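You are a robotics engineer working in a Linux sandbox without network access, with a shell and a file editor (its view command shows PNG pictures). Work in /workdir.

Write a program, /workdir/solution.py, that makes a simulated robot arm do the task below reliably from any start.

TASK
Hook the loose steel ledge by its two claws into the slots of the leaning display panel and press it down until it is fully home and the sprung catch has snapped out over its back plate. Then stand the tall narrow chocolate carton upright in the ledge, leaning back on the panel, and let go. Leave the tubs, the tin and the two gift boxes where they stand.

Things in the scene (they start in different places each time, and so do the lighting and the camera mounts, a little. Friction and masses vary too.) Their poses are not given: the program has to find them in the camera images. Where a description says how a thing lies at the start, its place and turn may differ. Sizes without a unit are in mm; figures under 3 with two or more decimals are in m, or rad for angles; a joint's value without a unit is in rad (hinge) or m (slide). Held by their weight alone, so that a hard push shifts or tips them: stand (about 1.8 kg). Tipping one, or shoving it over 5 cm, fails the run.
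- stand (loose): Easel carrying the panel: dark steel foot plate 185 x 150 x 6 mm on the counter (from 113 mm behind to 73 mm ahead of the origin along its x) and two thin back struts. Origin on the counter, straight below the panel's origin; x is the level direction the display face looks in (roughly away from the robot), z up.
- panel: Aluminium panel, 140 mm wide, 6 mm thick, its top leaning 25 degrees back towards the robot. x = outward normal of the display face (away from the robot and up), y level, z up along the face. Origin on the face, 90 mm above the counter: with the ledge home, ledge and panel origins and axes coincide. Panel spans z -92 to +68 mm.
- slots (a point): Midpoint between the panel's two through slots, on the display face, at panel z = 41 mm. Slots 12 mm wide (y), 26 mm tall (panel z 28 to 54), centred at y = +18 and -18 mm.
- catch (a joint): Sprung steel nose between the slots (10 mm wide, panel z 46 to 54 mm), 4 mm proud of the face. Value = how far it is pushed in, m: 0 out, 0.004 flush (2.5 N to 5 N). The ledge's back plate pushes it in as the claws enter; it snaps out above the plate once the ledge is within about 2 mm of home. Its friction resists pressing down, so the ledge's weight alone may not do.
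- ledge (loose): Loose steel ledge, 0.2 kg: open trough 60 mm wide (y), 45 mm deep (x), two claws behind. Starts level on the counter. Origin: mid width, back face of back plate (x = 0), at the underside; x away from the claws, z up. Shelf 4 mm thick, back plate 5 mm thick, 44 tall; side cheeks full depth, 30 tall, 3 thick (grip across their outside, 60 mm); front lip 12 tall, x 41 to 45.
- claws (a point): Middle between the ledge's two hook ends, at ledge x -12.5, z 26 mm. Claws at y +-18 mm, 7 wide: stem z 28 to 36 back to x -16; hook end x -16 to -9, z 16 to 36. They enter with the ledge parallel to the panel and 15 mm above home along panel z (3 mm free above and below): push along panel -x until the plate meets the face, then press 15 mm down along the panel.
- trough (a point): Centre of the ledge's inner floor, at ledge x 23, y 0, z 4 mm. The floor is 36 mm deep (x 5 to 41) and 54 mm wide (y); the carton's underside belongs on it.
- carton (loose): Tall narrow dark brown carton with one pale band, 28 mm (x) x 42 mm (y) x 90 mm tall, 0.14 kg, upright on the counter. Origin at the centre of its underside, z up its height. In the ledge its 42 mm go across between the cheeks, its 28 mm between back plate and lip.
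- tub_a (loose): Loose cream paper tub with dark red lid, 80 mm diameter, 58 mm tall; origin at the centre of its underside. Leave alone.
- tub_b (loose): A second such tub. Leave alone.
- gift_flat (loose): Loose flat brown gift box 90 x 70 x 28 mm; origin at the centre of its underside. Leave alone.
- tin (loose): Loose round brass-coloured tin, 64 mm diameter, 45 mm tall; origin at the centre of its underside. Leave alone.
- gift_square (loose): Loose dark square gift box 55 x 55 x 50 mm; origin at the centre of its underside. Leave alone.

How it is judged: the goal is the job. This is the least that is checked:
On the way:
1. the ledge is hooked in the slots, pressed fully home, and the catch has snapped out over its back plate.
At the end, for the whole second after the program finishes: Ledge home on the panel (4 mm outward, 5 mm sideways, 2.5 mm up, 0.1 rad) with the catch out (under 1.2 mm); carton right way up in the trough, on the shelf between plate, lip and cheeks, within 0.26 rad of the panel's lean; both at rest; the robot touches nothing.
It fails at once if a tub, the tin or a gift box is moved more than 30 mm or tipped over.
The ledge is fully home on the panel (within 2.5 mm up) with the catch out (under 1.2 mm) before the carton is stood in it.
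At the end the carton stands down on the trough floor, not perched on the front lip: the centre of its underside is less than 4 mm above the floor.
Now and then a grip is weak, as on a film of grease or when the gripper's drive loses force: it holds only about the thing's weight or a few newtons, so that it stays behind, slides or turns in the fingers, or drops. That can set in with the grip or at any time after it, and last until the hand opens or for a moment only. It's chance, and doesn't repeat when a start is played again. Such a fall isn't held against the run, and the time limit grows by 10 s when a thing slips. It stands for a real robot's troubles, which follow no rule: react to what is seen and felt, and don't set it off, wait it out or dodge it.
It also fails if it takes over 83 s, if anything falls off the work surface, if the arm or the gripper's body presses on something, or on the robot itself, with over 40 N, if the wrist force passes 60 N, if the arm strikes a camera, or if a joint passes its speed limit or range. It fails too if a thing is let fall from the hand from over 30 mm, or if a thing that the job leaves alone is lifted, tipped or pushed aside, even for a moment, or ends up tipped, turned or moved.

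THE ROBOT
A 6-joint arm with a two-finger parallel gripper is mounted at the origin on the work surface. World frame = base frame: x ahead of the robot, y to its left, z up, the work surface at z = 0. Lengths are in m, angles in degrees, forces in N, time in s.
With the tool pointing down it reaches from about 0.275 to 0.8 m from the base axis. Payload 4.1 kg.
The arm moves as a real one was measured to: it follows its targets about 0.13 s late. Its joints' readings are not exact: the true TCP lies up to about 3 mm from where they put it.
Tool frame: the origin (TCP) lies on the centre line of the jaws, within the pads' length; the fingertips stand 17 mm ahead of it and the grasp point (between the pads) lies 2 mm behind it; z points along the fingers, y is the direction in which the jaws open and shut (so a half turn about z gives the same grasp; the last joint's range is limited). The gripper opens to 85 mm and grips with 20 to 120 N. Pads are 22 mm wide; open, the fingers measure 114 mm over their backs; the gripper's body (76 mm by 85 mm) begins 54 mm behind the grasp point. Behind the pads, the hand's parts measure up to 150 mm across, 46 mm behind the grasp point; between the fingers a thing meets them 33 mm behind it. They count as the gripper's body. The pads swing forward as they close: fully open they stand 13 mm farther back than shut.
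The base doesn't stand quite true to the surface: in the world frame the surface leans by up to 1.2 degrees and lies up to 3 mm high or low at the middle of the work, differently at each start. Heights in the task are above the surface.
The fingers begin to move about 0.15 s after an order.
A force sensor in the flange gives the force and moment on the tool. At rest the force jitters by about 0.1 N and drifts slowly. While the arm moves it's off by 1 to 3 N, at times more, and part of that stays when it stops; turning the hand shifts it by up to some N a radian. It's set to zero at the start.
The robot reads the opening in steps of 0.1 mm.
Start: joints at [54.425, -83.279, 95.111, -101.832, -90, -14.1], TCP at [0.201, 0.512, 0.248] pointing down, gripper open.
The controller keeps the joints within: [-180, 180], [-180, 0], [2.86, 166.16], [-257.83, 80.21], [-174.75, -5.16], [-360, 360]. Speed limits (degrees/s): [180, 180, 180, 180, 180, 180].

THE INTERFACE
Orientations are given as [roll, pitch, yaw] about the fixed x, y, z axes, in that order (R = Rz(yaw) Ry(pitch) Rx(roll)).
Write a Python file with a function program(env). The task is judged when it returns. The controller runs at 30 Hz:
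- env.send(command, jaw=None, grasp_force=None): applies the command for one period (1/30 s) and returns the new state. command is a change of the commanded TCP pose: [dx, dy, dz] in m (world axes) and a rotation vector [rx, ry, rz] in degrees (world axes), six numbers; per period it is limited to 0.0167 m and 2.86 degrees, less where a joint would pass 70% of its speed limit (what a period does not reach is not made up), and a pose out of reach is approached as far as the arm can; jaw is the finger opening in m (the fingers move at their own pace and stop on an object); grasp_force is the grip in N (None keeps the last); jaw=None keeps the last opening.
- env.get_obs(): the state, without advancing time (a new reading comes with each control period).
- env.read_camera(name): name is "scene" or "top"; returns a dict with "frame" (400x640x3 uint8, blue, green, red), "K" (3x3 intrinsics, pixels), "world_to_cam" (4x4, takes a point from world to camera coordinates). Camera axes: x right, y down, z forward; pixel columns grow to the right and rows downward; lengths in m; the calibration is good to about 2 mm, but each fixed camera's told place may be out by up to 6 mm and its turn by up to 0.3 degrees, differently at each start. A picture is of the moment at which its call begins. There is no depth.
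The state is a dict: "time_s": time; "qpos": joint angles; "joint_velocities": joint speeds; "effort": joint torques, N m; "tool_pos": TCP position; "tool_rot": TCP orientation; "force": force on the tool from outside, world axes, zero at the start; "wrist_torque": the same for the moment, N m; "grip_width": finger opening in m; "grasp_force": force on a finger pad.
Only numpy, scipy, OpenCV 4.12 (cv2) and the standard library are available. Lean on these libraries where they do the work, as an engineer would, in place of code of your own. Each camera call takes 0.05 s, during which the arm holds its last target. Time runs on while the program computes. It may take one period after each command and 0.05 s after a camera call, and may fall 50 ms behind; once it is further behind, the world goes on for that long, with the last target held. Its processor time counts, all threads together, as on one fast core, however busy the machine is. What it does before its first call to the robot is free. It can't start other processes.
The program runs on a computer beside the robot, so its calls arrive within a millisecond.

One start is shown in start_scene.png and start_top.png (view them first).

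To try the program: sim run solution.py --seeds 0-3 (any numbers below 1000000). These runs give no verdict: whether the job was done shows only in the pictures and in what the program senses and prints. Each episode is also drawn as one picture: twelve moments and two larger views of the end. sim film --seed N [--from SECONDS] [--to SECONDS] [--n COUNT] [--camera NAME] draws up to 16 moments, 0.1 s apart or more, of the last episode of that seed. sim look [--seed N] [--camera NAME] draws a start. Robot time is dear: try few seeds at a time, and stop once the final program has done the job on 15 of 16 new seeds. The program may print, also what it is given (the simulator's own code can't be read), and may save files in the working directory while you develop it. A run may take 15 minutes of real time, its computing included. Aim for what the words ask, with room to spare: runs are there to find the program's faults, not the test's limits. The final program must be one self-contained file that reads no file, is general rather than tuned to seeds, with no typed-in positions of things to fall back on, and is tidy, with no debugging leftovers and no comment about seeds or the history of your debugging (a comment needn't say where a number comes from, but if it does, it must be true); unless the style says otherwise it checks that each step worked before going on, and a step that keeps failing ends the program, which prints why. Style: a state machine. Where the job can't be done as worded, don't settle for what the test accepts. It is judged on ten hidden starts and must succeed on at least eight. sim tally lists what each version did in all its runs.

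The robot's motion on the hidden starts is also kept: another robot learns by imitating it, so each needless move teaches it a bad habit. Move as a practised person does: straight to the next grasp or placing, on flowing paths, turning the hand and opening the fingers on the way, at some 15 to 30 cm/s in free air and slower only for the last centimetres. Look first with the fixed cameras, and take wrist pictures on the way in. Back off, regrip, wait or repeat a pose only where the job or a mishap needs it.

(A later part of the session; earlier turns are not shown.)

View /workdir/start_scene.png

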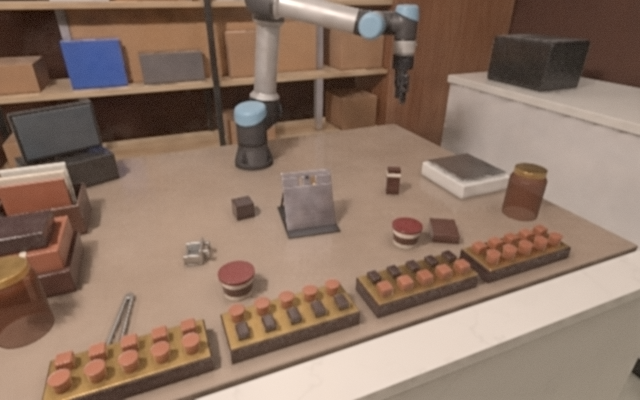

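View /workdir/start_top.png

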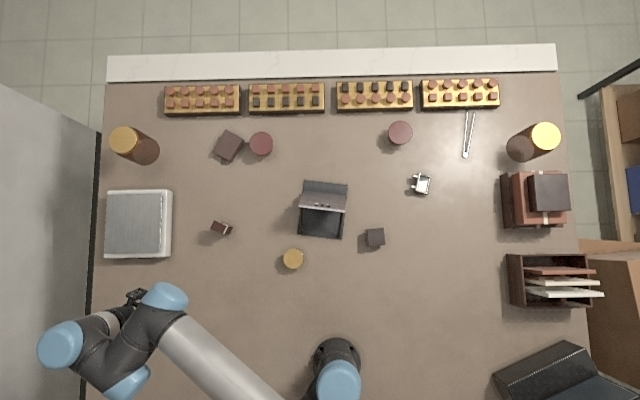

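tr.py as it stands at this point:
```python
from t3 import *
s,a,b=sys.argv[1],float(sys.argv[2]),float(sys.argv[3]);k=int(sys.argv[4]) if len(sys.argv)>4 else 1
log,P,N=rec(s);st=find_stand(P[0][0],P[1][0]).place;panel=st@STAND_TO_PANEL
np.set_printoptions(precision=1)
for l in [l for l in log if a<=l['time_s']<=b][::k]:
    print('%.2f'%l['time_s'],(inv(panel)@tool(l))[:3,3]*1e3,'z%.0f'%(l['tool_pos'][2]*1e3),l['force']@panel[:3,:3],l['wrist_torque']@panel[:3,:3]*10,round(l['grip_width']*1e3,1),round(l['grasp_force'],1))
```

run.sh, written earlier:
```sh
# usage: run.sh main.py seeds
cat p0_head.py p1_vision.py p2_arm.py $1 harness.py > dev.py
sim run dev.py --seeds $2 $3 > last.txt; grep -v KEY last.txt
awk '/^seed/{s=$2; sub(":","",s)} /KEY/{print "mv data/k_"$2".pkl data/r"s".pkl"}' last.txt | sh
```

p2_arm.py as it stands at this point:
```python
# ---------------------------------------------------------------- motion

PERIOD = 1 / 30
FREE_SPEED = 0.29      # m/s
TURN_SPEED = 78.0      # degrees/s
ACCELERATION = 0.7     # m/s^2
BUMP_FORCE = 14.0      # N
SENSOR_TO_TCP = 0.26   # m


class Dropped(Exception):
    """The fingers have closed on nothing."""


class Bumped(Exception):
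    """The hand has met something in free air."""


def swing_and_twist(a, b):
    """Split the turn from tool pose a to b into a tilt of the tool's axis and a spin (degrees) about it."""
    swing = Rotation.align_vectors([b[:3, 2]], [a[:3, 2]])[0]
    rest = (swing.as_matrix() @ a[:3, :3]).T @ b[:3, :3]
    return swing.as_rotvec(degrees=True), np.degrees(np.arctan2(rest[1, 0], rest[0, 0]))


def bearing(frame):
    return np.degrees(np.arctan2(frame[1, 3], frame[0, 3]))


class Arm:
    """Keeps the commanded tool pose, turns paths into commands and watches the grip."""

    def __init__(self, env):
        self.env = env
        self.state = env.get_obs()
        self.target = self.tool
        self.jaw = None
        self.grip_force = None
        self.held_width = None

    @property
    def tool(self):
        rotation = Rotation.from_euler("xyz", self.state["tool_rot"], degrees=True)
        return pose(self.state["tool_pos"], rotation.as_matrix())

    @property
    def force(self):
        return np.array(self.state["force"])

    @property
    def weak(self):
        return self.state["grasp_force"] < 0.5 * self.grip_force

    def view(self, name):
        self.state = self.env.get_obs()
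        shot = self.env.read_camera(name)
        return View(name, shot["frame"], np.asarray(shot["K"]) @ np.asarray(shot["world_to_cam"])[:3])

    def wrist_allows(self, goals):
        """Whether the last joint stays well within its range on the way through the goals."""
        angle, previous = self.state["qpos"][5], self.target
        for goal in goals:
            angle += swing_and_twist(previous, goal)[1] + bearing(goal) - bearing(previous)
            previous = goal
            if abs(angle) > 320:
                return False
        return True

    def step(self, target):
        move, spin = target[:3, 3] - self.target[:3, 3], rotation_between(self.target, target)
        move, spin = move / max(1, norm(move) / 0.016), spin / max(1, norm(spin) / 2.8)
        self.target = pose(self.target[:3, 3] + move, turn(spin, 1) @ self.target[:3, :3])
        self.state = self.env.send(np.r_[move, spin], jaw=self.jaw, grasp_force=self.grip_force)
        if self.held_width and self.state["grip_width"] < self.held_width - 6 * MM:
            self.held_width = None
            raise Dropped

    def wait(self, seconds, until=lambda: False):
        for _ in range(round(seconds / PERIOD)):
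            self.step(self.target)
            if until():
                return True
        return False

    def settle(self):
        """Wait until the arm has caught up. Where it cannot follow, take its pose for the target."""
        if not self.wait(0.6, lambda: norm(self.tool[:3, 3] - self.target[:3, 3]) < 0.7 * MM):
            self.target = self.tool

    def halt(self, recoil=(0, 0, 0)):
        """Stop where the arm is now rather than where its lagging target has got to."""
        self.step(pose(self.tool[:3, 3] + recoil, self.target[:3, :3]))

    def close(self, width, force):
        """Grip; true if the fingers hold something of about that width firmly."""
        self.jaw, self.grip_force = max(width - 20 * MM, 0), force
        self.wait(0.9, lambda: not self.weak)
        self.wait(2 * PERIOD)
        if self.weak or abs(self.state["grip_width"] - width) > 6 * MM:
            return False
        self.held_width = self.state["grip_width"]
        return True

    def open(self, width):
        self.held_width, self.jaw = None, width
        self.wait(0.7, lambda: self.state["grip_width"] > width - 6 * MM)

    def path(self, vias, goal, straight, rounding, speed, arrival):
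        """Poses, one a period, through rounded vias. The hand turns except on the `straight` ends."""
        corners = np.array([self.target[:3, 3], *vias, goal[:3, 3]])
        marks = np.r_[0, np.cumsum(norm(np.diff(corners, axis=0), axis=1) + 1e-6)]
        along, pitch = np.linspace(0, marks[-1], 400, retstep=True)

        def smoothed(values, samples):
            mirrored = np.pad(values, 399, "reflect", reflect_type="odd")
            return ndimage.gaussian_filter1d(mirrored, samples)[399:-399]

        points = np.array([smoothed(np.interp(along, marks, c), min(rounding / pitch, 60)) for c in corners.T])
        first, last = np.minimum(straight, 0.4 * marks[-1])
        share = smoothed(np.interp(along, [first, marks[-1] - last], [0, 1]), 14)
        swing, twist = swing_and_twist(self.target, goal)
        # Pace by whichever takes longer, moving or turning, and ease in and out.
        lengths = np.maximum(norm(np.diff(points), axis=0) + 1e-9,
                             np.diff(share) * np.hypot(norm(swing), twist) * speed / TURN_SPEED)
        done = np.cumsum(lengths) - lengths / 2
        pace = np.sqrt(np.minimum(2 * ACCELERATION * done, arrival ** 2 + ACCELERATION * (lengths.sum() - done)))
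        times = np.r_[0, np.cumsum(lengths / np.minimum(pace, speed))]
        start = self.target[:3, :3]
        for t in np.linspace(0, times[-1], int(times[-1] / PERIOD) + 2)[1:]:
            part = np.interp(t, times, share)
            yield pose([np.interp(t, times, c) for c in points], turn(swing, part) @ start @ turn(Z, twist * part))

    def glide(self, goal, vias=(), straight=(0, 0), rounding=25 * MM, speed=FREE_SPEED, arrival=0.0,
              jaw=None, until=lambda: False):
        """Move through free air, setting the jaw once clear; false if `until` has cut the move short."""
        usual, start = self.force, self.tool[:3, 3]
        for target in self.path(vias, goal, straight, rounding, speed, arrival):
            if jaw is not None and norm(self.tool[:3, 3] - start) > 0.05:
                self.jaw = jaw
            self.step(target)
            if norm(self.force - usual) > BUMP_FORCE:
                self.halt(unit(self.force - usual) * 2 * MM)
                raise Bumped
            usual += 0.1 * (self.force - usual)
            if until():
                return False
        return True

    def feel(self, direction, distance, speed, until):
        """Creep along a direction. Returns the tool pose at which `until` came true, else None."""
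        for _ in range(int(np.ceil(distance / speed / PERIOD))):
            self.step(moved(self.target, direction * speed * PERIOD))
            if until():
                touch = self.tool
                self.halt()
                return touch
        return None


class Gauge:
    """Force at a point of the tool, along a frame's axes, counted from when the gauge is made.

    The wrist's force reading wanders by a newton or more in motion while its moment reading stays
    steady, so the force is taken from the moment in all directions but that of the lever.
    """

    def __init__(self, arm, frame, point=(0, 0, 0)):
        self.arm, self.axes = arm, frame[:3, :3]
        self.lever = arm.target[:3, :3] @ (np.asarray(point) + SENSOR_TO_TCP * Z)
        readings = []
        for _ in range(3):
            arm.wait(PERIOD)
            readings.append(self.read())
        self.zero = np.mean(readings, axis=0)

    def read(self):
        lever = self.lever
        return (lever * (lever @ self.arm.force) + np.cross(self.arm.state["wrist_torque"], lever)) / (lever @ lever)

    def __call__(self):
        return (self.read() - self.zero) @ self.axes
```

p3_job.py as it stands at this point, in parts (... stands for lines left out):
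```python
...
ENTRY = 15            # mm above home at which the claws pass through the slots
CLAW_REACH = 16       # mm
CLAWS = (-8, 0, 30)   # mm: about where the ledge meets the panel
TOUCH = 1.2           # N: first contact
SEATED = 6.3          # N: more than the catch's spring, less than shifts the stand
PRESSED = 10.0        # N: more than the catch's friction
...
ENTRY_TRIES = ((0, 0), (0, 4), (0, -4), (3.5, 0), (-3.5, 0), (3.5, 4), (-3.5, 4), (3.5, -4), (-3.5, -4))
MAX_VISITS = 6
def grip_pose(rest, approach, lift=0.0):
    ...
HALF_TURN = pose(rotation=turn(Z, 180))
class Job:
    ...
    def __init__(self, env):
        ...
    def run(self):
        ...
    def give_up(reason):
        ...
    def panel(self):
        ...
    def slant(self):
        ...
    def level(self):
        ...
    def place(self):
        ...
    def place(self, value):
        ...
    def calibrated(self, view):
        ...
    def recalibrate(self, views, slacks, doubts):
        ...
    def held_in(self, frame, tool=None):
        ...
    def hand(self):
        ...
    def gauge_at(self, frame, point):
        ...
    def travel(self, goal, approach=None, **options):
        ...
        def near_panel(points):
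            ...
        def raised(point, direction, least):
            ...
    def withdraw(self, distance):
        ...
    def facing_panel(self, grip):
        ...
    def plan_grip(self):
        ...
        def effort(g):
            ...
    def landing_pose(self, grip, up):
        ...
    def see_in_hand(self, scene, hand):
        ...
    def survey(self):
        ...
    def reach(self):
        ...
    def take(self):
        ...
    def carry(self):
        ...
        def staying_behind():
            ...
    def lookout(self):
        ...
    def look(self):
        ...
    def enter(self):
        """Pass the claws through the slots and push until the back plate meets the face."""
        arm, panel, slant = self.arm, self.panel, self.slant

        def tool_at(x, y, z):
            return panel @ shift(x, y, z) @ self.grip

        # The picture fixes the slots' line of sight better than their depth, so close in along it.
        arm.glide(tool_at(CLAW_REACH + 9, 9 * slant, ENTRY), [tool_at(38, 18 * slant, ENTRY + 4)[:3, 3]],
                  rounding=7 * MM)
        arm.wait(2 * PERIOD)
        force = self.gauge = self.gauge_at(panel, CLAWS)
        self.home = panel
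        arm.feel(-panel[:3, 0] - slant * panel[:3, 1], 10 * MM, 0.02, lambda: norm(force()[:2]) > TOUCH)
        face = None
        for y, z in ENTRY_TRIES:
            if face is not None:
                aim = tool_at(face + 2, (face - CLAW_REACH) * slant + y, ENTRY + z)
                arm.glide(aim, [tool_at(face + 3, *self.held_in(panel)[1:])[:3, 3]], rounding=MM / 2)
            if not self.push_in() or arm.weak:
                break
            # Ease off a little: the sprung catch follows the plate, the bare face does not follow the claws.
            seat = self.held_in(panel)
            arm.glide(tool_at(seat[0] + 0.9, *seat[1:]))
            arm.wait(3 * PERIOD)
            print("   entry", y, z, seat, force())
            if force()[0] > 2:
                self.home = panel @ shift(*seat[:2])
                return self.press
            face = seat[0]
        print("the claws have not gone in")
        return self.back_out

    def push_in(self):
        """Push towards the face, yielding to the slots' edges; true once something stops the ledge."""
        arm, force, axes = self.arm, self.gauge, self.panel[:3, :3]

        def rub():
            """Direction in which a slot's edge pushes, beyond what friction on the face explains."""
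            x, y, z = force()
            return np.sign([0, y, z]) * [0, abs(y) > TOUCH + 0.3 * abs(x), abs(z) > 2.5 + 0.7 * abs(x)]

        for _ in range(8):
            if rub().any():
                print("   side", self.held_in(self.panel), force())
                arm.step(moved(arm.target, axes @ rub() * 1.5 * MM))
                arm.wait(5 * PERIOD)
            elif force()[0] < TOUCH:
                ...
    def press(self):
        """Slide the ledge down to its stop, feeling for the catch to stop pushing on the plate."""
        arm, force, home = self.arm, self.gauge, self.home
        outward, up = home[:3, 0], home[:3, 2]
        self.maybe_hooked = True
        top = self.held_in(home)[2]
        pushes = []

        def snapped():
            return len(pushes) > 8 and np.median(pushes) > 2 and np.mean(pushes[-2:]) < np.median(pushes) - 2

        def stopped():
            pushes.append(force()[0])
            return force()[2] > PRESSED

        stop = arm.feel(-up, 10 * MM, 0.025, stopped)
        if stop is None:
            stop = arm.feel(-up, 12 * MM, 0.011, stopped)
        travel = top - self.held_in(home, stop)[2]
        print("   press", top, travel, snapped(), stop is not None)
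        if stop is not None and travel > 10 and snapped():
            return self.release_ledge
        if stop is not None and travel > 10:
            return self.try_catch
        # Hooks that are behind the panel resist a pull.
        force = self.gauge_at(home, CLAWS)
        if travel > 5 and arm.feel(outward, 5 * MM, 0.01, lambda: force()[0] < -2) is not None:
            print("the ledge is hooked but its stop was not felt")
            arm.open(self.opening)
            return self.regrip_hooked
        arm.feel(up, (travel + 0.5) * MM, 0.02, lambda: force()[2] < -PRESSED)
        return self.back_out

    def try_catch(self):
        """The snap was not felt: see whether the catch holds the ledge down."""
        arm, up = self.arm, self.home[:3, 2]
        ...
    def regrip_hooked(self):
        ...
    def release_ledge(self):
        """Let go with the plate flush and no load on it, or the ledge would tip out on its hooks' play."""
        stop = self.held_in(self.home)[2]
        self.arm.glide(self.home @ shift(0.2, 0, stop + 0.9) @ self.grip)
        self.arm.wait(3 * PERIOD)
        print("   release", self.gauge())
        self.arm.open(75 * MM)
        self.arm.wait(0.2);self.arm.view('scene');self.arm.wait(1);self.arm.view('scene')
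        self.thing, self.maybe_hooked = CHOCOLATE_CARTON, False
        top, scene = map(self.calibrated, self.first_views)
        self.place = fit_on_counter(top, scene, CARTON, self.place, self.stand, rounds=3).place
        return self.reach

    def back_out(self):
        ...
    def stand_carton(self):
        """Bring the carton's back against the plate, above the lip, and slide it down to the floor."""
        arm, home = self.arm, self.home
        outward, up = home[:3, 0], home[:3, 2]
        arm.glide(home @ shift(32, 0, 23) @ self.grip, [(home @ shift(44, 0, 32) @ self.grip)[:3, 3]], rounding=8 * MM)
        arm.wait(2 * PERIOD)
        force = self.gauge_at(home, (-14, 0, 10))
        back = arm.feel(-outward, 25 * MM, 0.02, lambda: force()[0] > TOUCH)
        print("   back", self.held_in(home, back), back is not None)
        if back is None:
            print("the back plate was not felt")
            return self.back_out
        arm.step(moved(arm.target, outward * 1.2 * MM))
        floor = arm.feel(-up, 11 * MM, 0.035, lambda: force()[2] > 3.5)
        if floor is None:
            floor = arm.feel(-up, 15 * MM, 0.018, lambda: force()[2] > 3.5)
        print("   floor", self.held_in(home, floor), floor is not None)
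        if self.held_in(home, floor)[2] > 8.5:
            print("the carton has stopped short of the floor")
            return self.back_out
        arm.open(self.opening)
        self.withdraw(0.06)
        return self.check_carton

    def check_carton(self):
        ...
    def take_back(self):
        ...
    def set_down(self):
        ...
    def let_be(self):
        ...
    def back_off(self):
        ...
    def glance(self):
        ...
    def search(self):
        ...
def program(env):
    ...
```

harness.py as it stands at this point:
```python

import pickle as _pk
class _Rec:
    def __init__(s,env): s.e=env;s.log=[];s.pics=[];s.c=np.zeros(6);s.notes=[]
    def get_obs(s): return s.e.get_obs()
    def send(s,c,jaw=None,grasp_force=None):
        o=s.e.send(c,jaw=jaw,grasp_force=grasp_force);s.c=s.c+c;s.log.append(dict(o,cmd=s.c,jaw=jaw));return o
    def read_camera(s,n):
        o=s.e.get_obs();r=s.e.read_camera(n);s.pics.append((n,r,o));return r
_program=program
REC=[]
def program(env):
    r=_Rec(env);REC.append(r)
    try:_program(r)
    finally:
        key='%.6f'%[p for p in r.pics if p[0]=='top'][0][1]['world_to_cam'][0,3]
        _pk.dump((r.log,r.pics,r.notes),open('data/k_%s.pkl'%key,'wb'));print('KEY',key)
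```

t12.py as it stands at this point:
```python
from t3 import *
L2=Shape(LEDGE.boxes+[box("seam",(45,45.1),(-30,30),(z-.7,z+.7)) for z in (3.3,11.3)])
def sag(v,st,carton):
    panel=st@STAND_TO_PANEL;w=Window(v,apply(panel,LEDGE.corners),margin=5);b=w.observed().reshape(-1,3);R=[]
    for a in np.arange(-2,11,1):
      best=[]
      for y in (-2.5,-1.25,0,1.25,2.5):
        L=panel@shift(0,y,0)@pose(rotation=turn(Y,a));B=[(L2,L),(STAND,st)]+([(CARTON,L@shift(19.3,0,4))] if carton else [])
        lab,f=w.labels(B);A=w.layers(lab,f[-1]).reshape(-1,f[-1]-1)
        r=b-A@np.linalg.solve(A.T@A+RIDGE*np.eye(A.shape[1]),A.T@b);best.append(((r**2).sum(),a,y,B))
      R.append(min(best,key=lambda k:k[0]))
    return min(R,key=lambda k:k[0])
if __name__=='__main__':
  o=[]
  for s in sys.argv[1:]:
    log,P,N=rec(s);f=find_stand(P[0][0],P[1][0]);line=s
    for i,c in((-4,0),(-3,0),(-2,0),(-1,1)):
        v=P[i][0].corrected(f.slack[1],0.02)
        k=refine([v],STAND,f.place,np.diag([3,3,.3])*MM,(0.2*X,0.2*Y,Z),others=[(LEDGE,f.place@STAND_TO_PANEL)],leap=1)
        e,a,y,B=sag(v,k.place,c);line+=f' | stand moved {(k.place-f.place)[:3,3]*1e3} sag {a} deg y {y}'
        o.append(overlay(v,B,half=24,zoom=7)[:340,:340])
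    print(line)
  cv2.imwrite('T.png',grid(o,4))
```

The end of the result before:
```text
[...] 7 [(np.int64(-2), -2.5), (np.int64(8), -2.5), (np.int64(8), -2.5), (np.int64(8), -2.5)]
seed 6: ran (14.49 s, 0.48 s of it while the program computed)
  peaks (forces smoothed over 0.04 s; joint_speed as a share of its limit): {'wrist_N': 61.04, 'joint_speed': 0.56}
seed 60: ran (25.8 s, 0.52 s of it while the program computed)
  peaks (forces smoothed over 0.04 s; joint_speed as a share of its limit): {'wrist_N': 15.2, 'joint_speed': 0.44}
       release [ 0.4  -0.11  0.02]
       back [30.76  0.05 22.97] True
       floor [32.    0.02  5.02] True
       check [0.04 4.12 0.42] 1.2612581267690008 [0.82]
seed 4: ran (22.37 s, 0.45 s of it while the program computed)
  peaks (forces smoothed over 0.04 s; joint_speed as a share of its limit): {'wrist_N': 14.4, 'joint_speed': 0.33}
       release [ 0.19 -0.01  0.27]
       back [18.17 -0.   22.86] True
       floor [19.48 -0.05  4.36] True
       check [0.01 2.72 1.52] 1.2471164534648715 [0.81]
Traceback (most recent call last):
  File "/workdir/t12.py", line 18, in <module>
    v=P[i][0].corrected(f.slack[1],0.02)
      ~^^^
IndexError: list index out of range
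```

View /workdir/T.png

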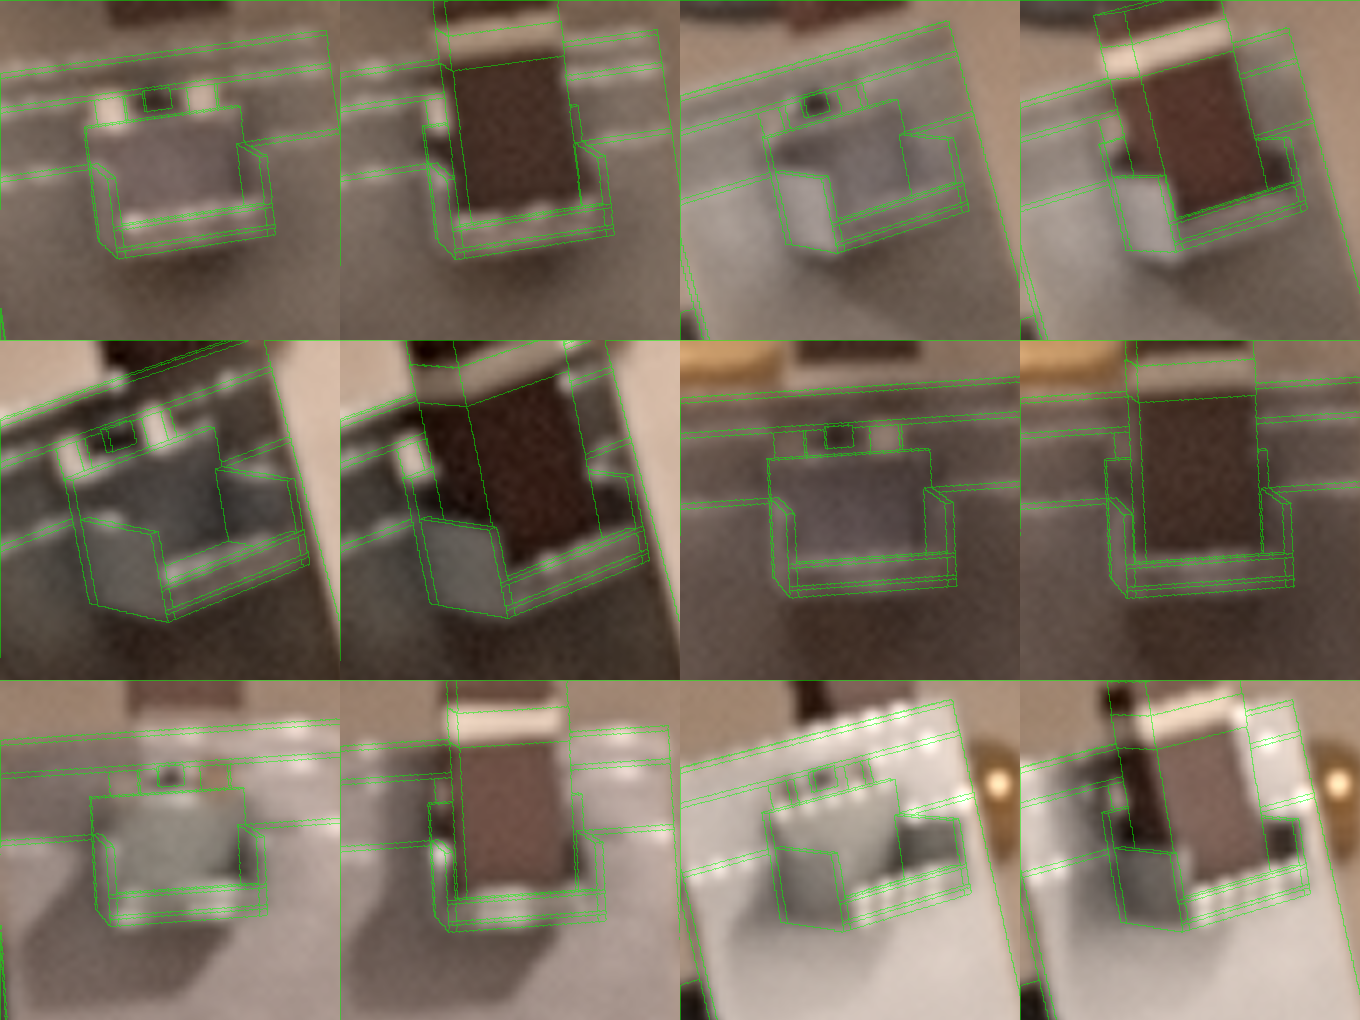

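```bash
cd /workdir; sed -n 1,32p last.txt; python3 tr.py 6 7.6 14.6 3; python3 t12.py 60 4
```

View /workdir/T.png

```text
seed 6: ran (14.49 s, 0.48 s of it while the program computed)
  peaks (forces smoothed over 0.04 s; joint_speed as a share of its limit): {'wrist_N': 61.04, 'joint_speed': 0.56}
  printed:
      0.0 s  survey (ledge)
      0.1 s  reach (ledge)
      2.5 s  take (ledge)
      3.0 s  carry (ledge)
      5.8 s  look (ledge)
       hand [[-1.03  0.86]] [0.73] raw [[-0.84  0.52]]
       in hand: slid 4.4 turned 5.2 q [0.53] [0.6]
       stand moved [-1.9   3.39  1.34] [0.87 0.74] [ 0.91  0.01  0.   -0.  ]
      5.8 s  enter (ledge)
       entry 0 0 [-0.8   0.21 14.96] [ 3.87  0.07 -1.96]
      9.2 s  press (ledge)
       press 14.964207069586541 13.835166360481976 True True
     10.1 s  release_ledge (ledge)
    the hand has bumped into something
     10.2 s  back_off (ledge)
    the hand has bumped into something
     11.2 s  back_off (ledge)
    the hand has bumped into something
     12.2 s  back_off (ledge)
    the hand has bumped into something
     12.6 s  back_off (ledge)
    the hand has bumped into something
     13.0 s  back_off (ledge)
    the hand has bumped into something
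     13.4 s  back_off (ledge)
    the hand has bumped into something
    Stopped: step back_off (ledge) keeps failing.
    KEY 0.009719
seed 60: ran (25.8 s, 0.52 s of it while the program computed)
7.60 [45.   2.8 35.4] z142 [-4.8 -3.7 -0.5] [-0.8  5.6  0.6] 58.6 77.7
7.70 [43.1  3.2 35.5] z141 [-4.1 -2.2  0.4] [-0.4  5.5  0.7] 58.6 77.7
7.80 [41.1  3.4 35.5] z140 [-4.9 -3.3 -0.1] [-0.8  5.7  0.7] 58.6 77.7
7.90 [39.1  3.4 35.5] z140 [-4.6 -3.5  0.2] [-0.8  5.8  0.6] 58.6 77.7
8.00 [37.1  3.4 35.5] z139 [-4.4 -3.6 -0.5] [-0.8  5.6  0.5] 58.6 77.7
8.10 [35.1  3.4 35.5] z138 [-5.2 -3.7  0.3] [-0.6  5.8  0.8] 58.6 77.7
8.20 [33.1  3.4 35.5] z137 [-4.8 -3.8 -0.2] [-0.8  5.6  0.6] 58.6 77.7
8.30 [31.   3.4 35.5] z136 [-5.4 -3.1 -1.1] [-0.8  5.8  0.7] 58.6 77.7
8.40 [29.2  3.4 35.6] z136 [-2.  -2.8 -1.5] [-0.6 -1.6  0.7] 58.6 77.7
8.50 [28.5  3.5 35.6] z135 [-2.1 -2.8 -1.6] [-0.7 -2.4  0.6] 58.6 77.7
8.60 [28.6  3.5 35.6] z135 [-1.9 -2.4 -0.8] [ 0.2 -2.1  0.4] 58.6 77.6
8.70 [28.   3.4 35.6] z135 [-1.  -2.7 -0.8] [-0.6 -3.1  0.9] 58.6 77.6
8.80 [27.2  3.4 35.6] z135 [-1.1 -2.8 -1.5] [-0.8 -4.4  0.9] 58.6 77.7
8.90 [26.3  3.4 35.7] z134 [-0.3 -3.8 -1.5] [-0.9 -6.   0.6] 58.6 77.7
9.00 [25.8  3.4 35.7] z134 [ 5.1 -2.3 -5.1] [ -0.3 -20.5   1.9] 58.6 77.5
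9.10 [26.   3.5 35.7] z134 [-0.  -2.9 -2.2] [-0.5 -6.2  0.6] 58.6 77.5
9.20 [26.7  3.5 35.7] z135 [-1.1 -3.4 -2. ] [-0.6 -5.2  0.6] 58.6 77.5
9.30 [27.   3.4 35.4] z134 [-0.7 -3.8  2.1] [-0.7 -1.6  0.3] 58.6 77.8
9.40 [27.1  3.4 33.6] z133 [-0.6 -4.1  1.4] [-1.3 -1.4  0.7] 58.6 77.9
9.50 [27.1  3.4 31.2] z131 [-1.1 -4.1  2. ] [-0.9 -1.4  0.8] 58.6 77.9
9.60 [27.   3.4 28.7] z128 [-0.6 -3.1  2.3] [-0.7 -1.6  0.7] 58.6 77.9
9.70 [27.   3.4 26.5] z126 [-1.1 -3.2  1.9] [-0.6 -1.5  0.8] 58.6 77.9
9.80 [27.   3.4 25. ] z125 [-0.9 -3.4  2.4] [-0.7 -1.2  0.8] 58.6 77.9
9.90 [26.5  3.5 23.6] z124 [-5.7 -2.2  0.2] [-0.7  6.1  0.9] 58.6 77.7
10.00 [26.4  3.5 22.4] z122 [-5.6 -2.3 -0.3] [-0.4  6.   1. ] 58.6 77.7
10.10 [26.4  3.5 21.6] z122 [-11.1  -0.1  23.3] [ 6.4 39.  -0.8] 58.8 79.9
10.20 [26.3  3.4 22. ] z122 [-5.8 -2.5  9.4] [ 1.9 15.3  0.4] 58.6 79.0
10.30 [26.4  3.4 21.6] z122 [-11.5   0.1  23.7] [ 9.6 41.7 -2.1] 58.8 80.1
10.40 [26.6  3.4 20.9] z121 [-15.5   1.4  31.1] [12.6 55.2 -3.4] 58.8 81.1
10.50 [26.6  3.4 20.8] z121 [-16.6   2.   34.1] [13.6 61.8 -3.8] 58.8 81.3
10.60 [26.6  3.4 20.8] z121 [-17.    2.1  34.5] [13.6 62.7 -3.7] 58.8 81.3
10.70 [26.6  3.4 20.8] z121 [-17.1   2.3  34.5] [13.5 62.8 -3.8] 58.8 81.3
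10.80 [26.6  3.4 20.8] z121 [-17.4   2.1  34.6] [13.6 62.8 -3.7] 58.8 81.3
10.90 [26.6  3.4 20.8] z121 [-17.1   1.9  34.4] [13.6 62.9 -3.7] 58.8 81.3
11.00 [26.6  3.4 20.8] z121 [-17.1   1.8  34.7] [13.6 62.9 -3.8] 58.8 81.3
11.10 [26.6  3.4 20.8] z121 [-17.    1.9  32.2] [12.9 60.7 -3.5] 58.8 81.4
11.20 [27.5  3.3 22.2] z123 [-4.4 -3.4 -1. ] [-0.7  6.6  0.5] 58.6 78.1
11.30 [28.   3.  20.9] z122 [-10.4  -0.1  28.9] [ 9.9 42.4 -2.4] 58.8 81.0
11.40 [28.1  3.  19.9] z121 [-8.9  1.  28. ] [10.6 38.1 -3. ] 58.8 81.4
11.50 [28.1  3.  19.8] z121 [-10.4   1.4  31.1] [11.7 44.3 -3.4] 58.8 81.6
11.60 [28.1  3.  19.8] z121 [-10.6   1.7  31.7] [11.7 44.9 -3.4] 58.8 81.6
11.70 [28.1  3.  19.8] z121 [-10.2   1.7  31.8] [11.8 45.1 -3.4] 58.8 81.6
11.80 [28.1  3.  19.8] z121 [-9.8  1.6 31.7] [11.8 45.2 -3.4] 58.8 81.6
11.90 [28.1  3.  19.8] z121 [-10.6   1.7  31.8] [11.8 45.  -3.4] 58.8 81.6
12.00 [28.1  3.  19.8] z121 [-10.4   1.4  31.7] [11.8 45.1 -3.3] 58.8 81.6
12.10 [28.1  3.  20. ] z121 [-10.2   0.3  22.8] [ 9.2 36.4 -2.6] 58.8 81.2
12.20 [28.6  3.  21.2] z122 [-10.9  -2.6   1.8] [ 1.5 21.1  1.1] 58.6 78.0
12.30 [28.4  2.9 19.1] z120 [-6.7 -2.1 17.6] [ 4.  23.5 -0.7] 58.8 80.5
12.40 [28.4  2.9 18.4] z120 [-8.5  1.  26. ] [10.6 34.1 -3. ] 58.8 81.7
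12.50 [28.5  2.9 18.6] z120 [-7.9  0.6 19.4] [ 9.  29.  -2.6] 58.8 81.2
12.60 [28.9  2.8 19.8] z121 [-10.7  -2.7   2.9] [ 2.  22.7  0.8] 58.6 78.7
12.70 [28.6  2.7 17.7] z119 [-13.2   1.4  33.1] [11.2 52.7 -2.9] 58.8 82.6
12.80 [28.6  2.6 17.1] z119 [-10.1  -0.6  25.5] [ 7.1 39.  -0.6] 58.8 82.3
12.90 [28.7  2.7 17.1] z119 [-9.2  0.6 16.2] [ 7.  29.1 -1.6] 58.8 81.6
13.00 [29.1  2.6 18.3] z120 [-12.3  -2.4   2.7] [ 1.3 24.3  1.2] 58.6 79.3
13.10 [28.9  2.5 16.2] z118 [-13.7   1.   35.3] [10.1 54.1 -1.1] 58.8 83.7
13.20 [29.   2.5 15.8] z118 [-15.2   1.4  41.4] [12.1 60.9  0.8] 58.8 84.7
13.30 [29.   2.5 16. ] z118 [-14.3  -0.5  30.3] [ 8.3 51.3  1.2] 58.8 83.7
13.40 [29.2  2.5 17. ] z119 [-12.4  -2.2   1.7] [ 1.9 24.3  1.7] 58.6 79.6
13.50 [29.4  2.4 15.4] z117 [-14.4   3.3  42.5] [17.9 56.4  2.1] 58.8 85.0
13.60 [29.6  2.4 15. ] z117 [-15.4   5.2  49.6] [19.9 64.3 -5.3] 58.8 86.2
13.70 [29.6  2.4 15. ] z117 [-16.1   5.3  50.9] [20.3 66.5 -5.6] 58.8 86.3
13.80 [29.6  2.4 15. ] z117 [-16.1   5.1  51.2] [20.3 66.8 -5.6] 58.8 86.3
13.90 [29.6  2.4 15. ] z117 [-15.8   5.4  51.6] [20.4 66.8 -5.5] 58.8 86.3
14.00 [29.6  2.4 15. ] z117 [-16.2   5.3  50.9] [20.3 66.8 -5.5] 58.8 86.3
14.10 [29.6  2.4 15. ] z117 [-16.3   5.   51.4] [20.3 66.9 -5.6] 58.8 86.3
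14.20 [29.6  2.4 15. ] z117 [-15.7   5.5  51.2] [20.3 66.7 -5.6] 58.8 86.3
14.30 [29.6  2.5 15.5] z118 [-12.8   1.8  19.5] [10.5 36.3 -2.7] 58.8 82.9
60 | stand moved [-0.15 -0.45  0.2 ] sag 1 deg y -2.5 | stand moved [ 0.16 -0.37  0.21] sag 1 deg y -2.5 | stand moved [ 0.92 -0.44  0.1 ] sag 0 deg y 0 | stand moved [-0.21 -0.27  0.13] sag 2 deg y 2.5
4 | stand moved [ 1.28 -0.7   0.23] sag 2 deg y 2.5 | stand moved [ 1.13 -0.72  0.22] sag 2 deg y 2.5 | stand moved [ 1.11 -0.27  0.27] sag 3 deg y 2.5 | stand moved [ 1.06 -0.24  0.24] sag 1 deg y 1.25
```

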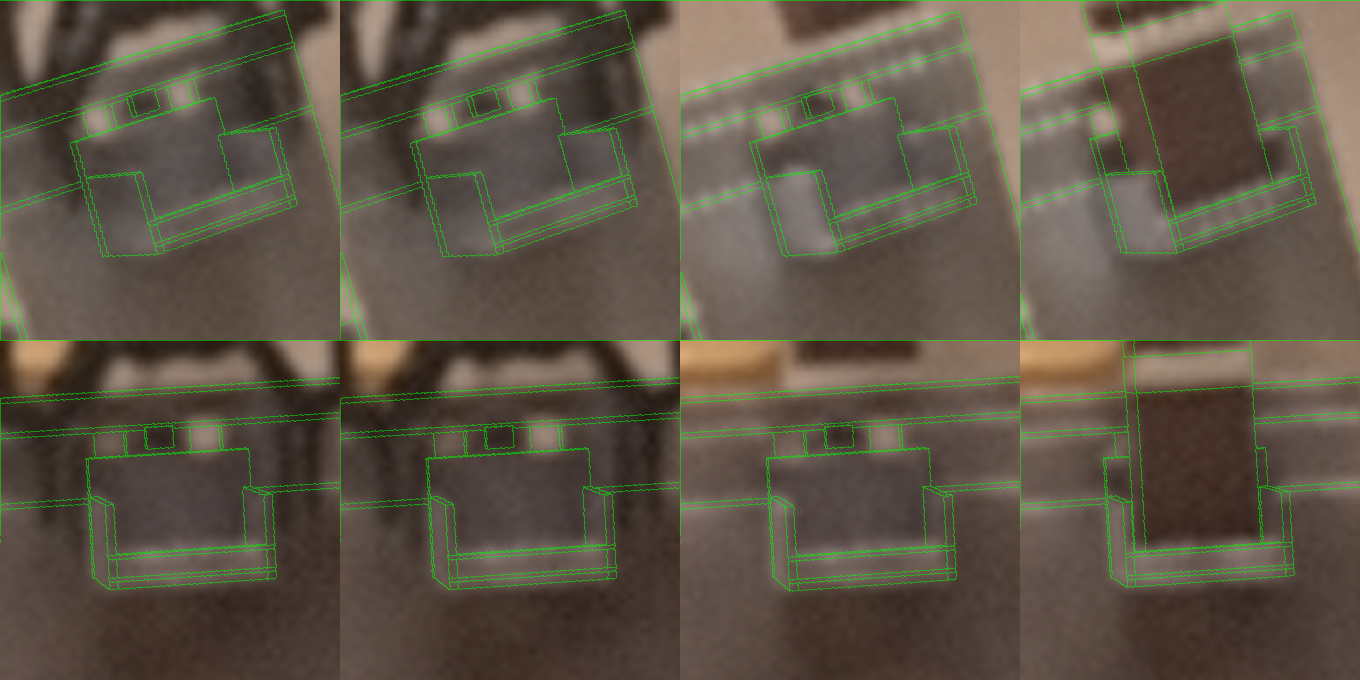

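```bash
cd /workdir; python3 - <<'E'
def sub(s,a,b):
    assert a in s,a
    return s.replace(a,b)
s=open('p2_arm.py').read()
s=sub(s,'''            if norm(self.force - usual) > BUMP_FORCE:
                self.halt(unit(self.force - usual) * 2 * MM)
''','''            if norm(self.force - usual) > BUMP_FORCE and norm(self.force) > norm(usual):
                self.halt(unit(self.tool[:3, 3] - self.target[:3, 3]) * 3 * MM)
''')
s=sub(s,'''    def feel(self''','''    def nudge(self, goal):
        """Make a move of a millimetre or two, in or near contact, and let it take effect."""
        self.step(goal)
        self.wait(5 * PERIOD)

    def feel(self''')
open('p2_arm.py','w').write(s)
s=open('p3_job.py').read()
s=sub(s,'''            arm.glide(tool_at(seat[0] + 0.9, *seat[1:]))
            arm.wait(3 * PERIOD)
''','''            arm.nudge(tool_at(seat[0] + 0.9, *seat[1:]))
''')
s=sub(s,'''                arm.step(moved(arm.target, axes @ rub() * 1.5 * MM))
                arm.wait(5 * PERIOD)
''','''                arm.nudge(moved(arm.target, axes @ rub() * 1.5 * MM))
''')
s=sub(s,'''        self.arm.glide(self.home @ shift(0.2, 0, stop + 0.9) @ self.grip)
        self.arm.wait(3 * PERIOD)
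''','''        self.arm.nudge(self.home @ shift(0.2, 0, stop + 0.9) @ self.grip)
''')
s=sub(s,"        self.arm.wait(0.2);self.arm.view('scene');self.arm.wait(1);self.arm.view('scene')\n","        # The depth that was felt and the depth that was seen are about equally good.\n        self.home = self.home @ shift(x=(inv(self.home) @ self.panel)[0, 3] / MM / 2)\n")
s=sub(s,"shift(32, 0, 23) @ self.grip, [(home @ shift(44, 0, 32)","shift(33, 0, 22) @ self.grip, [(home @ shift(46, 0, 32)")
s=sub(s,"back = arm.feel(-outward, 25 * MM, 0.02, lambda: force()[0] > TOUCH)","back = arm.feel(-outward, 26 * MM, 0.02, lambda: force()[0] > 2.5)")
s=sub(s,"arm.step(moved(arm.target, outward * 1.2 * MM))","arm.step(moved(arm.target, outward * 0.7 * MM))")
s=sub(s,"floor = arm.feel(-up, 11 * MM, 0.035,","floor = arm.feel(-up, 12 * MM, 0.035,")
s=sub(s,"floor = arm.feel(-up, 15 * MM, 0.018,","floor = arm.feel(-up, 13 * MM, 0.013,")
s=sub(s,'''            return self.back_out
        arm.open(self.opening)
        self.withdraw(0.06)''','''            return self.back_out
        # As with the ledge, let go without load and with the plate pushed flush.
        arm.nudge(home @ shift(self.held_in(home, back)[0], 0, self.held_in(home)[2] + 0.5) @ self.grip)
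        print("   release", force())
        arm.open(self.opening)
        self.withdraw(0.06)''')
s=sub(s,'''            print("the carton has stopped short of the floor")
''','''            print("the carton has stopped short of the floor")
            arm.nudge(moved(arm.target, up * 2 * MM))
''')
open('p3_job.py','w').write(s)

s=open('harness.py').read()
s=s.replace('''        o=s.e.send(c,jaw=jaw,grasp_force=grasp_force);''','''        t=s.e.get_obs();f=_F
        if f['t0'] is not None and not f.get('over'):
            dt=t['time_s']-f['t0']-FAULT[1]
            if dt>=0:
                if 'w' not in f: f['w']=t['grip_width'];f['jaw']=jaw;_print('   !! fault',FAULT,t['time_s'],t['tool_pos'])
                if dt>FAULT[3] or jaw>f['jaw']+0.005: f['over']=1
                else: jaw=f['w']+FAULT[2]*1e-3
        o=s.e.send(c,jaw=jaw,grasp_force=grasp_force)
        if 'w' in f and not f.get('over') and len(FAULT)>4: o=dict(o,grasp_force=grasp_force)
        ''')
s=s.replace("_program=program",'''_F={'t0':None};_print=print;FAULT=None
def print(*a):
    global FAULT
    if FAULT is None and REC and REC[0].pics: FAULT=FAULTS.get(_seed(),('nothing',))
    if FAULT and _F['t0'] is None and FAULT[0] in str(a[0]): _F['t0']=REC[0].e.get_obs()['time_s']
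    _print(*a)
def _seed(): return KEYS.get('%.6f'%REC[0].pics[0][1]['world_to_cam'][0,3])
_program=program''')
open('harness.py','w').write(s)
import pickle
K={'%.6f'%pickle.load(open(f'data/s{i}.pkl','rb'))['top'][0]['world_to_cam'][0,3]:i for i in range(64)}
open('keys.py','w').write('KEYS=%r\n'%K)
E
echo 'FAULTS={}' > faults.py; sed -i 's/\$1 harness.py/$1 keys.py faults.py harness.py/' run.sh; sed -i 's/((-4,0),(-3,0),(-2,0),(-1,1))/((-2,0),(-1,1))/' t12.py
sh run.sh p3_job.py 6,8-14 | grep -vE " s  (survey|reach|take|carry|look|enter|press|release_ledge|stand_carton|check_carton) |printed|drawn"; python3 t12.py 6 8 9 10 11 12 13 14
```

```text
seed 6: ran (29.86 s, 0.47 s of it while the program computed)
  peaks (forces smoothed over 0.04 s; joint_speed as a share of its limit): {'wrist_N': 15.23, 'joint_speed': 0.56}
       hand [[-1.03  0.82]] [0.73] raw [[-0.85  0.48]]
    the ledge needs a fresh grip
      5.8 s  take_back (ledge)
      8.8 s  set_down (ledge)
     11.5 s  glance (ledge)
       glance [-3.54  4.97  0.04] [0.   0.   0.44] [0.66]
       hand [[-0.02 -0.08]] [0.74] raw [[-0.87  0.4 ]]
       in hand: slid 3.8 turned 5.6 q [0.54] [0.63]
       stand moved [-1.62  3.33  1.07] [0.87 0.74] [ 0.9   0.06  0.   -0.  ]
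       entry 0 0 [-1.05  0.21 14.97] [ 3.89  0.12 -1.75]
       press 14.983665672828511 13.916471363576592 True True
       release [-0.01  0.11 -0.24]
       in hand: slid 1.9 turned 1.9 q [0.59] [0.59]
       back [16.84 -0.03 22.07] True
       floor [17.35  0.02  5.03] True
       release [ 1.81 -0.23  0.12]
       check [0.01 2.26 0.35] 0.5242677193533305 [0.75]
    Done: the ledge is home and the carton stands in it.
seed 8: ran (20.82 s, 0.41 s of it while the program computed)
  peaks (forces smoothed over 0.04 s; joint_speed as a share of its limit): {'wrist_N': 18.39, 'joint_speed': 0.45}
       hand [[-0.11  1.87]] [0.54] raw [[0.44 3.15]]
       in hand: slid 3.8 turned 1.5 q [0.61] [0.62]
       stand moved [-3.06  1.5   4.37] [0.87 0.8 ] [ 0.48 -0.62  0.   -0.  ]
       entry 0 0 [-0.83  0.57 14.99] [ 3.92  0.21 -2.3 ]
       press 14.987106466190024 15.60959748992454 True True
       release [-0.25  0.01 -0.94]
       in hand: slid -0.7 turned 0.3 q [0.77] [0.78]
       back [14.88 -0.05 22.07] True
       floor [15.58 -0.02  4.71] True
       release [ 1.54 -0.42 -0.69]
       check [-0.05 -2.02  0.88] 0.9930453118547524 [0.8]
    Done: the ledge is home and the carton stands in it.
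seed 9: ran (22.01 s, 0.46 s of it while the program computed)
  peaks (forces smoothed over 0.04 s; joint_speed as a share of its limit): {'wrist_N': 16.34, 'joint_speed': 0.4}
       hand [[-0.1  -0.07]] [0.55] raw [[-0.66 -0.59]]
       in hand: slid -6.3 turned 3.8 q [0.28] [0.31]
       stand moved [ 0.03 -0.11 -0.07] [0.84 0.59] [-0.02  0.01 -0.    0.  ]
       entry 0 0 [-8.09  0.61 14.99] [ 3.67  0.38 -1.95]
       press 15.014765674777628 17.506321890942267 True True
       release [ 0.72 -0.06 -0.27]
       in hand: slid 0.5 turned 4.8 q [0.76] [0.77]
       back [16.84 -0.01 22.06] True
       floor [17.5  -0.01  4.66] True
       release [ 2.1  -0.51 -0.08]
       check [-0.06 -2.37  0.14] 1.3249063588813101 [0.56]
    Done: the ledge is home and the carton stands in it.
seed 10: ran (70.05 s, 0.5 s of it while the program computed)
  peaks (forces smoothed over 0.04 s; joint_speed as a share of its limit): {'wrist_N': 14.44, 'joint_speed': 0.31}
       hand [[0.17 0.13]] [0.72] raw [[0.91 0.2 ]]
    the ledge needs a fresh grip
      7.2 s  take_back (ledge)
      9.2 s  set_down (ledge)
     11.8 s  glance (ledge)
       glance [ 0.71  0.42 -0.  ] [ 0.    0.   -0.34] [0.69]
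       hand [[0.08 0.13]] [0.74] raw [[0.99 0.33]]
       in hand: slid -0.1 turned 5.5 q [0.56] [0.66]
       stand moved [-0.88 -0.58  0.28] [0.88 0.75] [-0.17 -0.13 -0.   -0.  ]
       entry 0 0 [-4.22  0.12 14.96] [ 4.    0.15 -1.79]
       press 14.95761025459312 15.270019285595286 True True
       release [1.06 0.12 0.59]
       in hand: slid -1.0 turned 10.9 q [0.83] [0.85]
       back [16.23 -0.05 22.08] True
       floor [16.8  -0.    4.64] True
       release [1.75 0.08 0.52]
       check [-0.01  2.86 12.93] 1.6708681596858266 [0.73]
    the carton is perched
     29.9 s  back_out (carton)
       in hand: slid -0.9 turned 13.6 q [0.58] [0.57]
       back [31.82  0.01 21.99] True
       floor [32.38 -0.01 16.57] True
    the carton has stopped short of the floor
     32.5 s  back_out (carton)
    the carton needs a fresh grip
     33.3 s  take_back (carton)
     34.4 s  set_down (carton)
     36.9 s  glance (carton)
       glance [-0.23 -1.15 -0.  ] [-0.  -0.  -0.1] [0.53]
     40.9 s  set_down (carton)
     42.5 s  glance (carton)
       glance [-8.9   2.79  0.07] [ 0.  -0.   3.5] [0.87]
       in hand: slid 2.5 turned 4.7 q [0.86] [0.86]
       back [10.2  -0.07 22.03] True
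       floor [10.68 -0.07  4.97] True
       release [ 1.38 -0.17 -0.21]
       check [-0.01  1.61 12.7 ] 2.0979056805156215 [0.69]
    the carton is perched
     52.1 s  back_out (carton)
       in hand: slid -0.9 turned 14.1 q [0.56] [0.56]
       back [31.3  -0.01 22.01] True
       floor [31.86 -0.03 16.59] True
    the carton has stopped short of the floor
     54.7 s  back_out (carton)
    the carton needs a fresh grip
     55.6 s  take_back (carton)
     56.7 s  set_down (carton)
     59.2 s  glance (carton)
       glance [ 0.05 -0.47 -0.  ] [ 0.    0.   -1.92] [0.54]
     63.3 s  set_down (carton)
     64.8 s  glance (carton)
       glance [-9.15  2.43  0.07] [ 0.   -0.    4.52] [0.86]
    Stopped: step look (carton) keeps failing.
seed 11: stopped at 61.44 s: the force at the wrist passed 60 N (61.44 s, 3.5 s of it while the program computed)
  peaks (forces smoothed over 0.04 s; joint_speed as a share of its limit): {'wrist_N': 62.27, 'joint_speed': 0.4}
       hand [[-2.17 -0.87]] [0.72] raw [[-2.54  0.04]]
       in hand: slid 4.4 turned 3.0 q [0.47] [0.46]
       stand moved [ 3.25  4.86 -1.33] [0.84 0.69] [1.43 0.85 0.   0.  ]
       entry 0 0 [23.68 -1.24 15.04] [-0.01 -0.04 -0.58]
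       entry 0 4 [23.36 -1.19 18.95] [ 0.04 -0.04 -0.26]
       entry 0 -4 [23.73 -1.18 11.22] [ 0.14 -0.01 -0.09]
       entry 3.5 0 [23.69  2.25 14.99] [ 0.07 -0.06 -0.18]
       entry -3.5 0 [23.73 -4.52 15.05] [ 0.16 -0.03  0.08]
       entry 3.5 4 [23.37  2.21 18.96] [ 0.11 -0.04 -0.08]
       entry -3.5 4 [23.54 -4.48 19.11] [-0.03 -0.05 -0.63]
       entry 3.5 -4 [23.59  2.22 11.09] [-0.06  0.02 -0.62]
       entry -3.5 -4 [23.62 -4.51 11.05] [-0.02 -0.02 -0.48]
    the claws have not gone in
     13.3 s  back_out (ledge)
       hand [[-0.11  0.04]] [0.74] raw [[-2.65  0.08]]
       in hand: slid 2.2 turned 1.0 q [0.54] [0.61]
       stand moved [0.23 0.2  0.13] [0.71] [ 0. -0.]
       entry 0 0 [26.37 -1.62 15.79] [-8.81  1.24 -2.87]
       side [26.19 -1.61 19.11] [ 2.73  1.93 -6.69]
       side [26.17 -1.67 17.85] [-1.57  1.85 -5.  ]
       side [26.19 -0.51 16.8 ] [-0.86  0.64 -5.83]
    the claws have not gone in
     17.6 s  back_out (ledge)
       hand [[-0.08  0.02]] [0.73] raw [[-2.73  0.1 ]]
    the ledge needs a fresh grip
     18.7 s  take_back (ledge)
     20.7 s  set_down (ledge)
     23.2 s  glance (ledge)
       glance [-4.33 -3.93  0.03] [  0.     0.   -10.46] [0.4]
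     23.2 s  search (ledge)
       found [ 0.35  0.28 -0.  ] [0. 0. 1.] [0.65]
       hand [[-0.04 -0.  ]] [0.74] raw [[-2.77  0.1 ]]
       in hand: slid 5.5 turned 0.9 q [0.44] [0.46]
       stand moved [-0.3   0.33  0.05] [0.69] [ 0. -0.]
       entry 0 0 [17.45 -0.39 15.09] [ 0.22 -0.03  0.34]
       entry 0 4 [17.17 -0.29 18.93] [ 0.08 -0.03  0.04]
       entry 0 -4 [17.5  -0.3  11.18] [-0.09 -0.03 -0.6 ]
       entry 3.5 0 [17.5   3.12 14.94] [ 0.05 -0.01 -0.24]
       entry -3.5 0 [17.37 -3.64 15.  ] [-0.09 -0.02 -0.58]
       entry 3.5 4 [17.39  3.1  18.95] [-0.3  -0.01 -1.31]
       entry -3.5 4 [17.04 -3.59 19.13] [ 0.26 -0.06  0.38]
       entry 3.5 -4 [17.31  3.09 11.13] [ 0.08 -0.04 -0.07]
       entry -3.5 -4 [17.23 -3.61 11.  ] [ 0.08 -0.02 -0.11]
    the claws have not gone in
     39.5 s  back_out (ledge)
       hand [[-0.03  0.04]] [0.73] raw [[-2.8   0.14]]
       in hand: slid -0.6 turned 2.3 q [0.42] [0.42]
       stand moved [-0.28  0.26  0.08] [0.7] [ 0. -0.]
       entry 0 0 [17.91 -0.45 15.04] [0.2  0.03 0.25]
       entry 0 4 [17.53 -0.37 18.91] [ 0.28 -0.   -0.16]
       entry 0 -4 [18.01 -0.32 11.11] [ 0.21 -0.    0.15]
       entry 3.5 0 [18.    3.03 14.95] [ 0.05  0.04 -0.4 ]
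       entry -3.5 0 [17.63 -3.75 15.12] [ 0.02  0.03 -0.46]
       entry 3.5 4 [17.69  3.04 18.96] [ 0.37 -0.02  0.68]
       entry -3.5 4 [17.19 -3.67 19.11] [ 0.07  0.09 -0.21]
       entry 3.5 -4 [17.7   3.06 11.07] [ 0.28 -0.02  0.53]
       entry -3.5 -4 [17.59 -3.68 11.  ] [ 0.27 -0.01  0.3 ]
    the claws have not gone in
     49.2 s  back_out (ledge)
       hand [[-0.05 -0.05]] [0.75] raw [[-2.85  0.09]]
    the ledge needs a fresh grip
     50.7 s  take_back (ledge)
     52.7 s  set_down (ledge)
     55.3 s  glance (ledge)
       glance [ 2.1  -1.   -0.01] [ 0.    0.   -3.78] [0.29]
     55.3 s  search (ledge)
       found [ 0.45 -0.16 -0.  ] [0.71 0.   0.71] [0.56]
seed 12: ran (22.3 s, 0.48 s of it while the program computed)
  peaks (forces smoothed over 0.04 s; joint_speed as a share of its limit): {'wrist_N': 16.49, 'joint_speed': 0.36}
       hand [[0.02 2.24]] [0.62] raw [[-0.31  3.02]]
       in hand: slid 5.3 turned 2.9 q [0.64] [0.65]
       stand moved [-3.63  1.55  4.07] [0.9  0.65] [ 0.51 -0.68  0.   -0.  ]
       entry 0 0 [-3.83  0.2  14.92] [ 4.17  0.46 -1.84]
       press 14.869240374901262 14.720623361869935 True True
       release [ 1.38  0.3  -0.31]
       in hand: slid -1.3 turned 1.5 q [0.86] [0.86]
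       back [16.74 -0.04 21.97] True
       floor [17.36 -0.06  4.54] True
       release [ 1.49 -0.04 -0.35]
       check [-0.01 -0.14  1.2 ] 0.6632282628329755 [0.82]
    Done: the ledge is home and the carton stands in it.
seed 13: ran (22.12 s, 0.5 s of it while the program computed)
  peaks (forces smoothed over 0.04 s; joint_speed as a share of its limit): {'wrist_N': 17.89, 'joint_speed': 0.4}
       hand [[-0.11  0.17]] [0.72] raw [[-0.73  0.21]]
       in hand: slid -1.9 turned 6.6 q [0.64] [0.76]
       stand moved [-0.2   0.38  0.37] [0.82 0.75] [ 0.1  -0.04  0.   -0.  ]
       entry 0 0 [-3.5   0.18 14.96] [ 4.13  0.57 -1.25]
       press 14.947967891035017 16.662130263302547 True True
       release [ 0.72 -0.21  0.31]
       in hand: slid -0.1 turned 8.8 q [0.86] [0.89]
       back [17.45  0.05 22.02] True
       floor [18.    0.06  4.97] True
       release [1.47 0.06 0.44]
       check [0.01 2.89 0.56] 1.853020468285889 [0.79]
    Done: the ledge is home and the carton stands in it.
seed 14: ran (20.94 s, 0.53 s of it while the program computed)
  peaks (forces smoothed over 0.04 s; joint_speed as a share of its limit): {'wrist_N': 17.08, 'joint_speed': 0.51}
       hand [[-0.03  0.06]] [0.47] raw [[-0.61  0.12]]
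       in hand: slid 3.6 turned 5.1 q [0.46] [0.46]
       stand moved [-0.15  0.05  0.14] [0.78 0.79] [-0.01 -0.03 -0.   -0.  ]
       side [14.13  0.39 14.9 ] [-3.73  0.9   6.33]
       entry 0 0 [-0.36  0.37 16.4 ] [4.44 0.01 0.13]
       press 16.404091245396412 13.42357939248492 True True
       release [ 0.71 -0.16  1.49]
       in hand: slid 1.8 turned 3.4 q [0.9] [0.9]
       back [18.19 -0.01 22.05] True
       floor [18.73 -0.    5.46] True
       release [ 2.17 -0.5  -0.82]
       check [-0.02 -1.04  1.08] 0.12659401040824036 [0.88]
    Done: the ledge is home and the carton stands in it.
8 run
6 | stand moved [-1.16  0.46 -0.07] sag 7 deg y 1.25 | stand moved [-0.42  0.02  0.06] sag 1 deg y 2.5
8 | stand moved [ 1.06 -0.66  0.18] sag 1 deg y 1.25 | stand moved [ 0.55 -0.3   0.18] sag 0 deg y -2.5
9 | stand moved [ 2.36 -1.29  0.36] sag 6 deg y 0 | stand moved [ 1.98 -1.03  0.41] sag 1 deg y -2.5
10 | stand moved [ 2.33 -1.68  0.38] sag 0 deg y 1.25 | stand moved [ 3.19 -2.09  0.47] sag 1 deg y 2.5
11 | stand moved [0.87 1.18 0.06] sag 8 deg y -1.25 | stand moved [ 1.33 -0.92  0.39] sag 2 deg y -2.5
12 | stand moved [ 0.88 -0.45  0.15] sag 0 deg y 0 | stand moved [-0.33 -0.11  0.12] sag 0 deg y 1.25
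13 | stand moved [ 1.99 -0.48  0.35] sag 1 deg y -1.25 | stand moved [ 0.26 -0.09  0.43] sag 2 deg y 2.5
14 | stand moved [ 0.73 -0.38  0.19] sag 2 deg y 2.5 | stand moved [ 0.6  -0.29  0.2 ] sag 0 deg y 1.25
```

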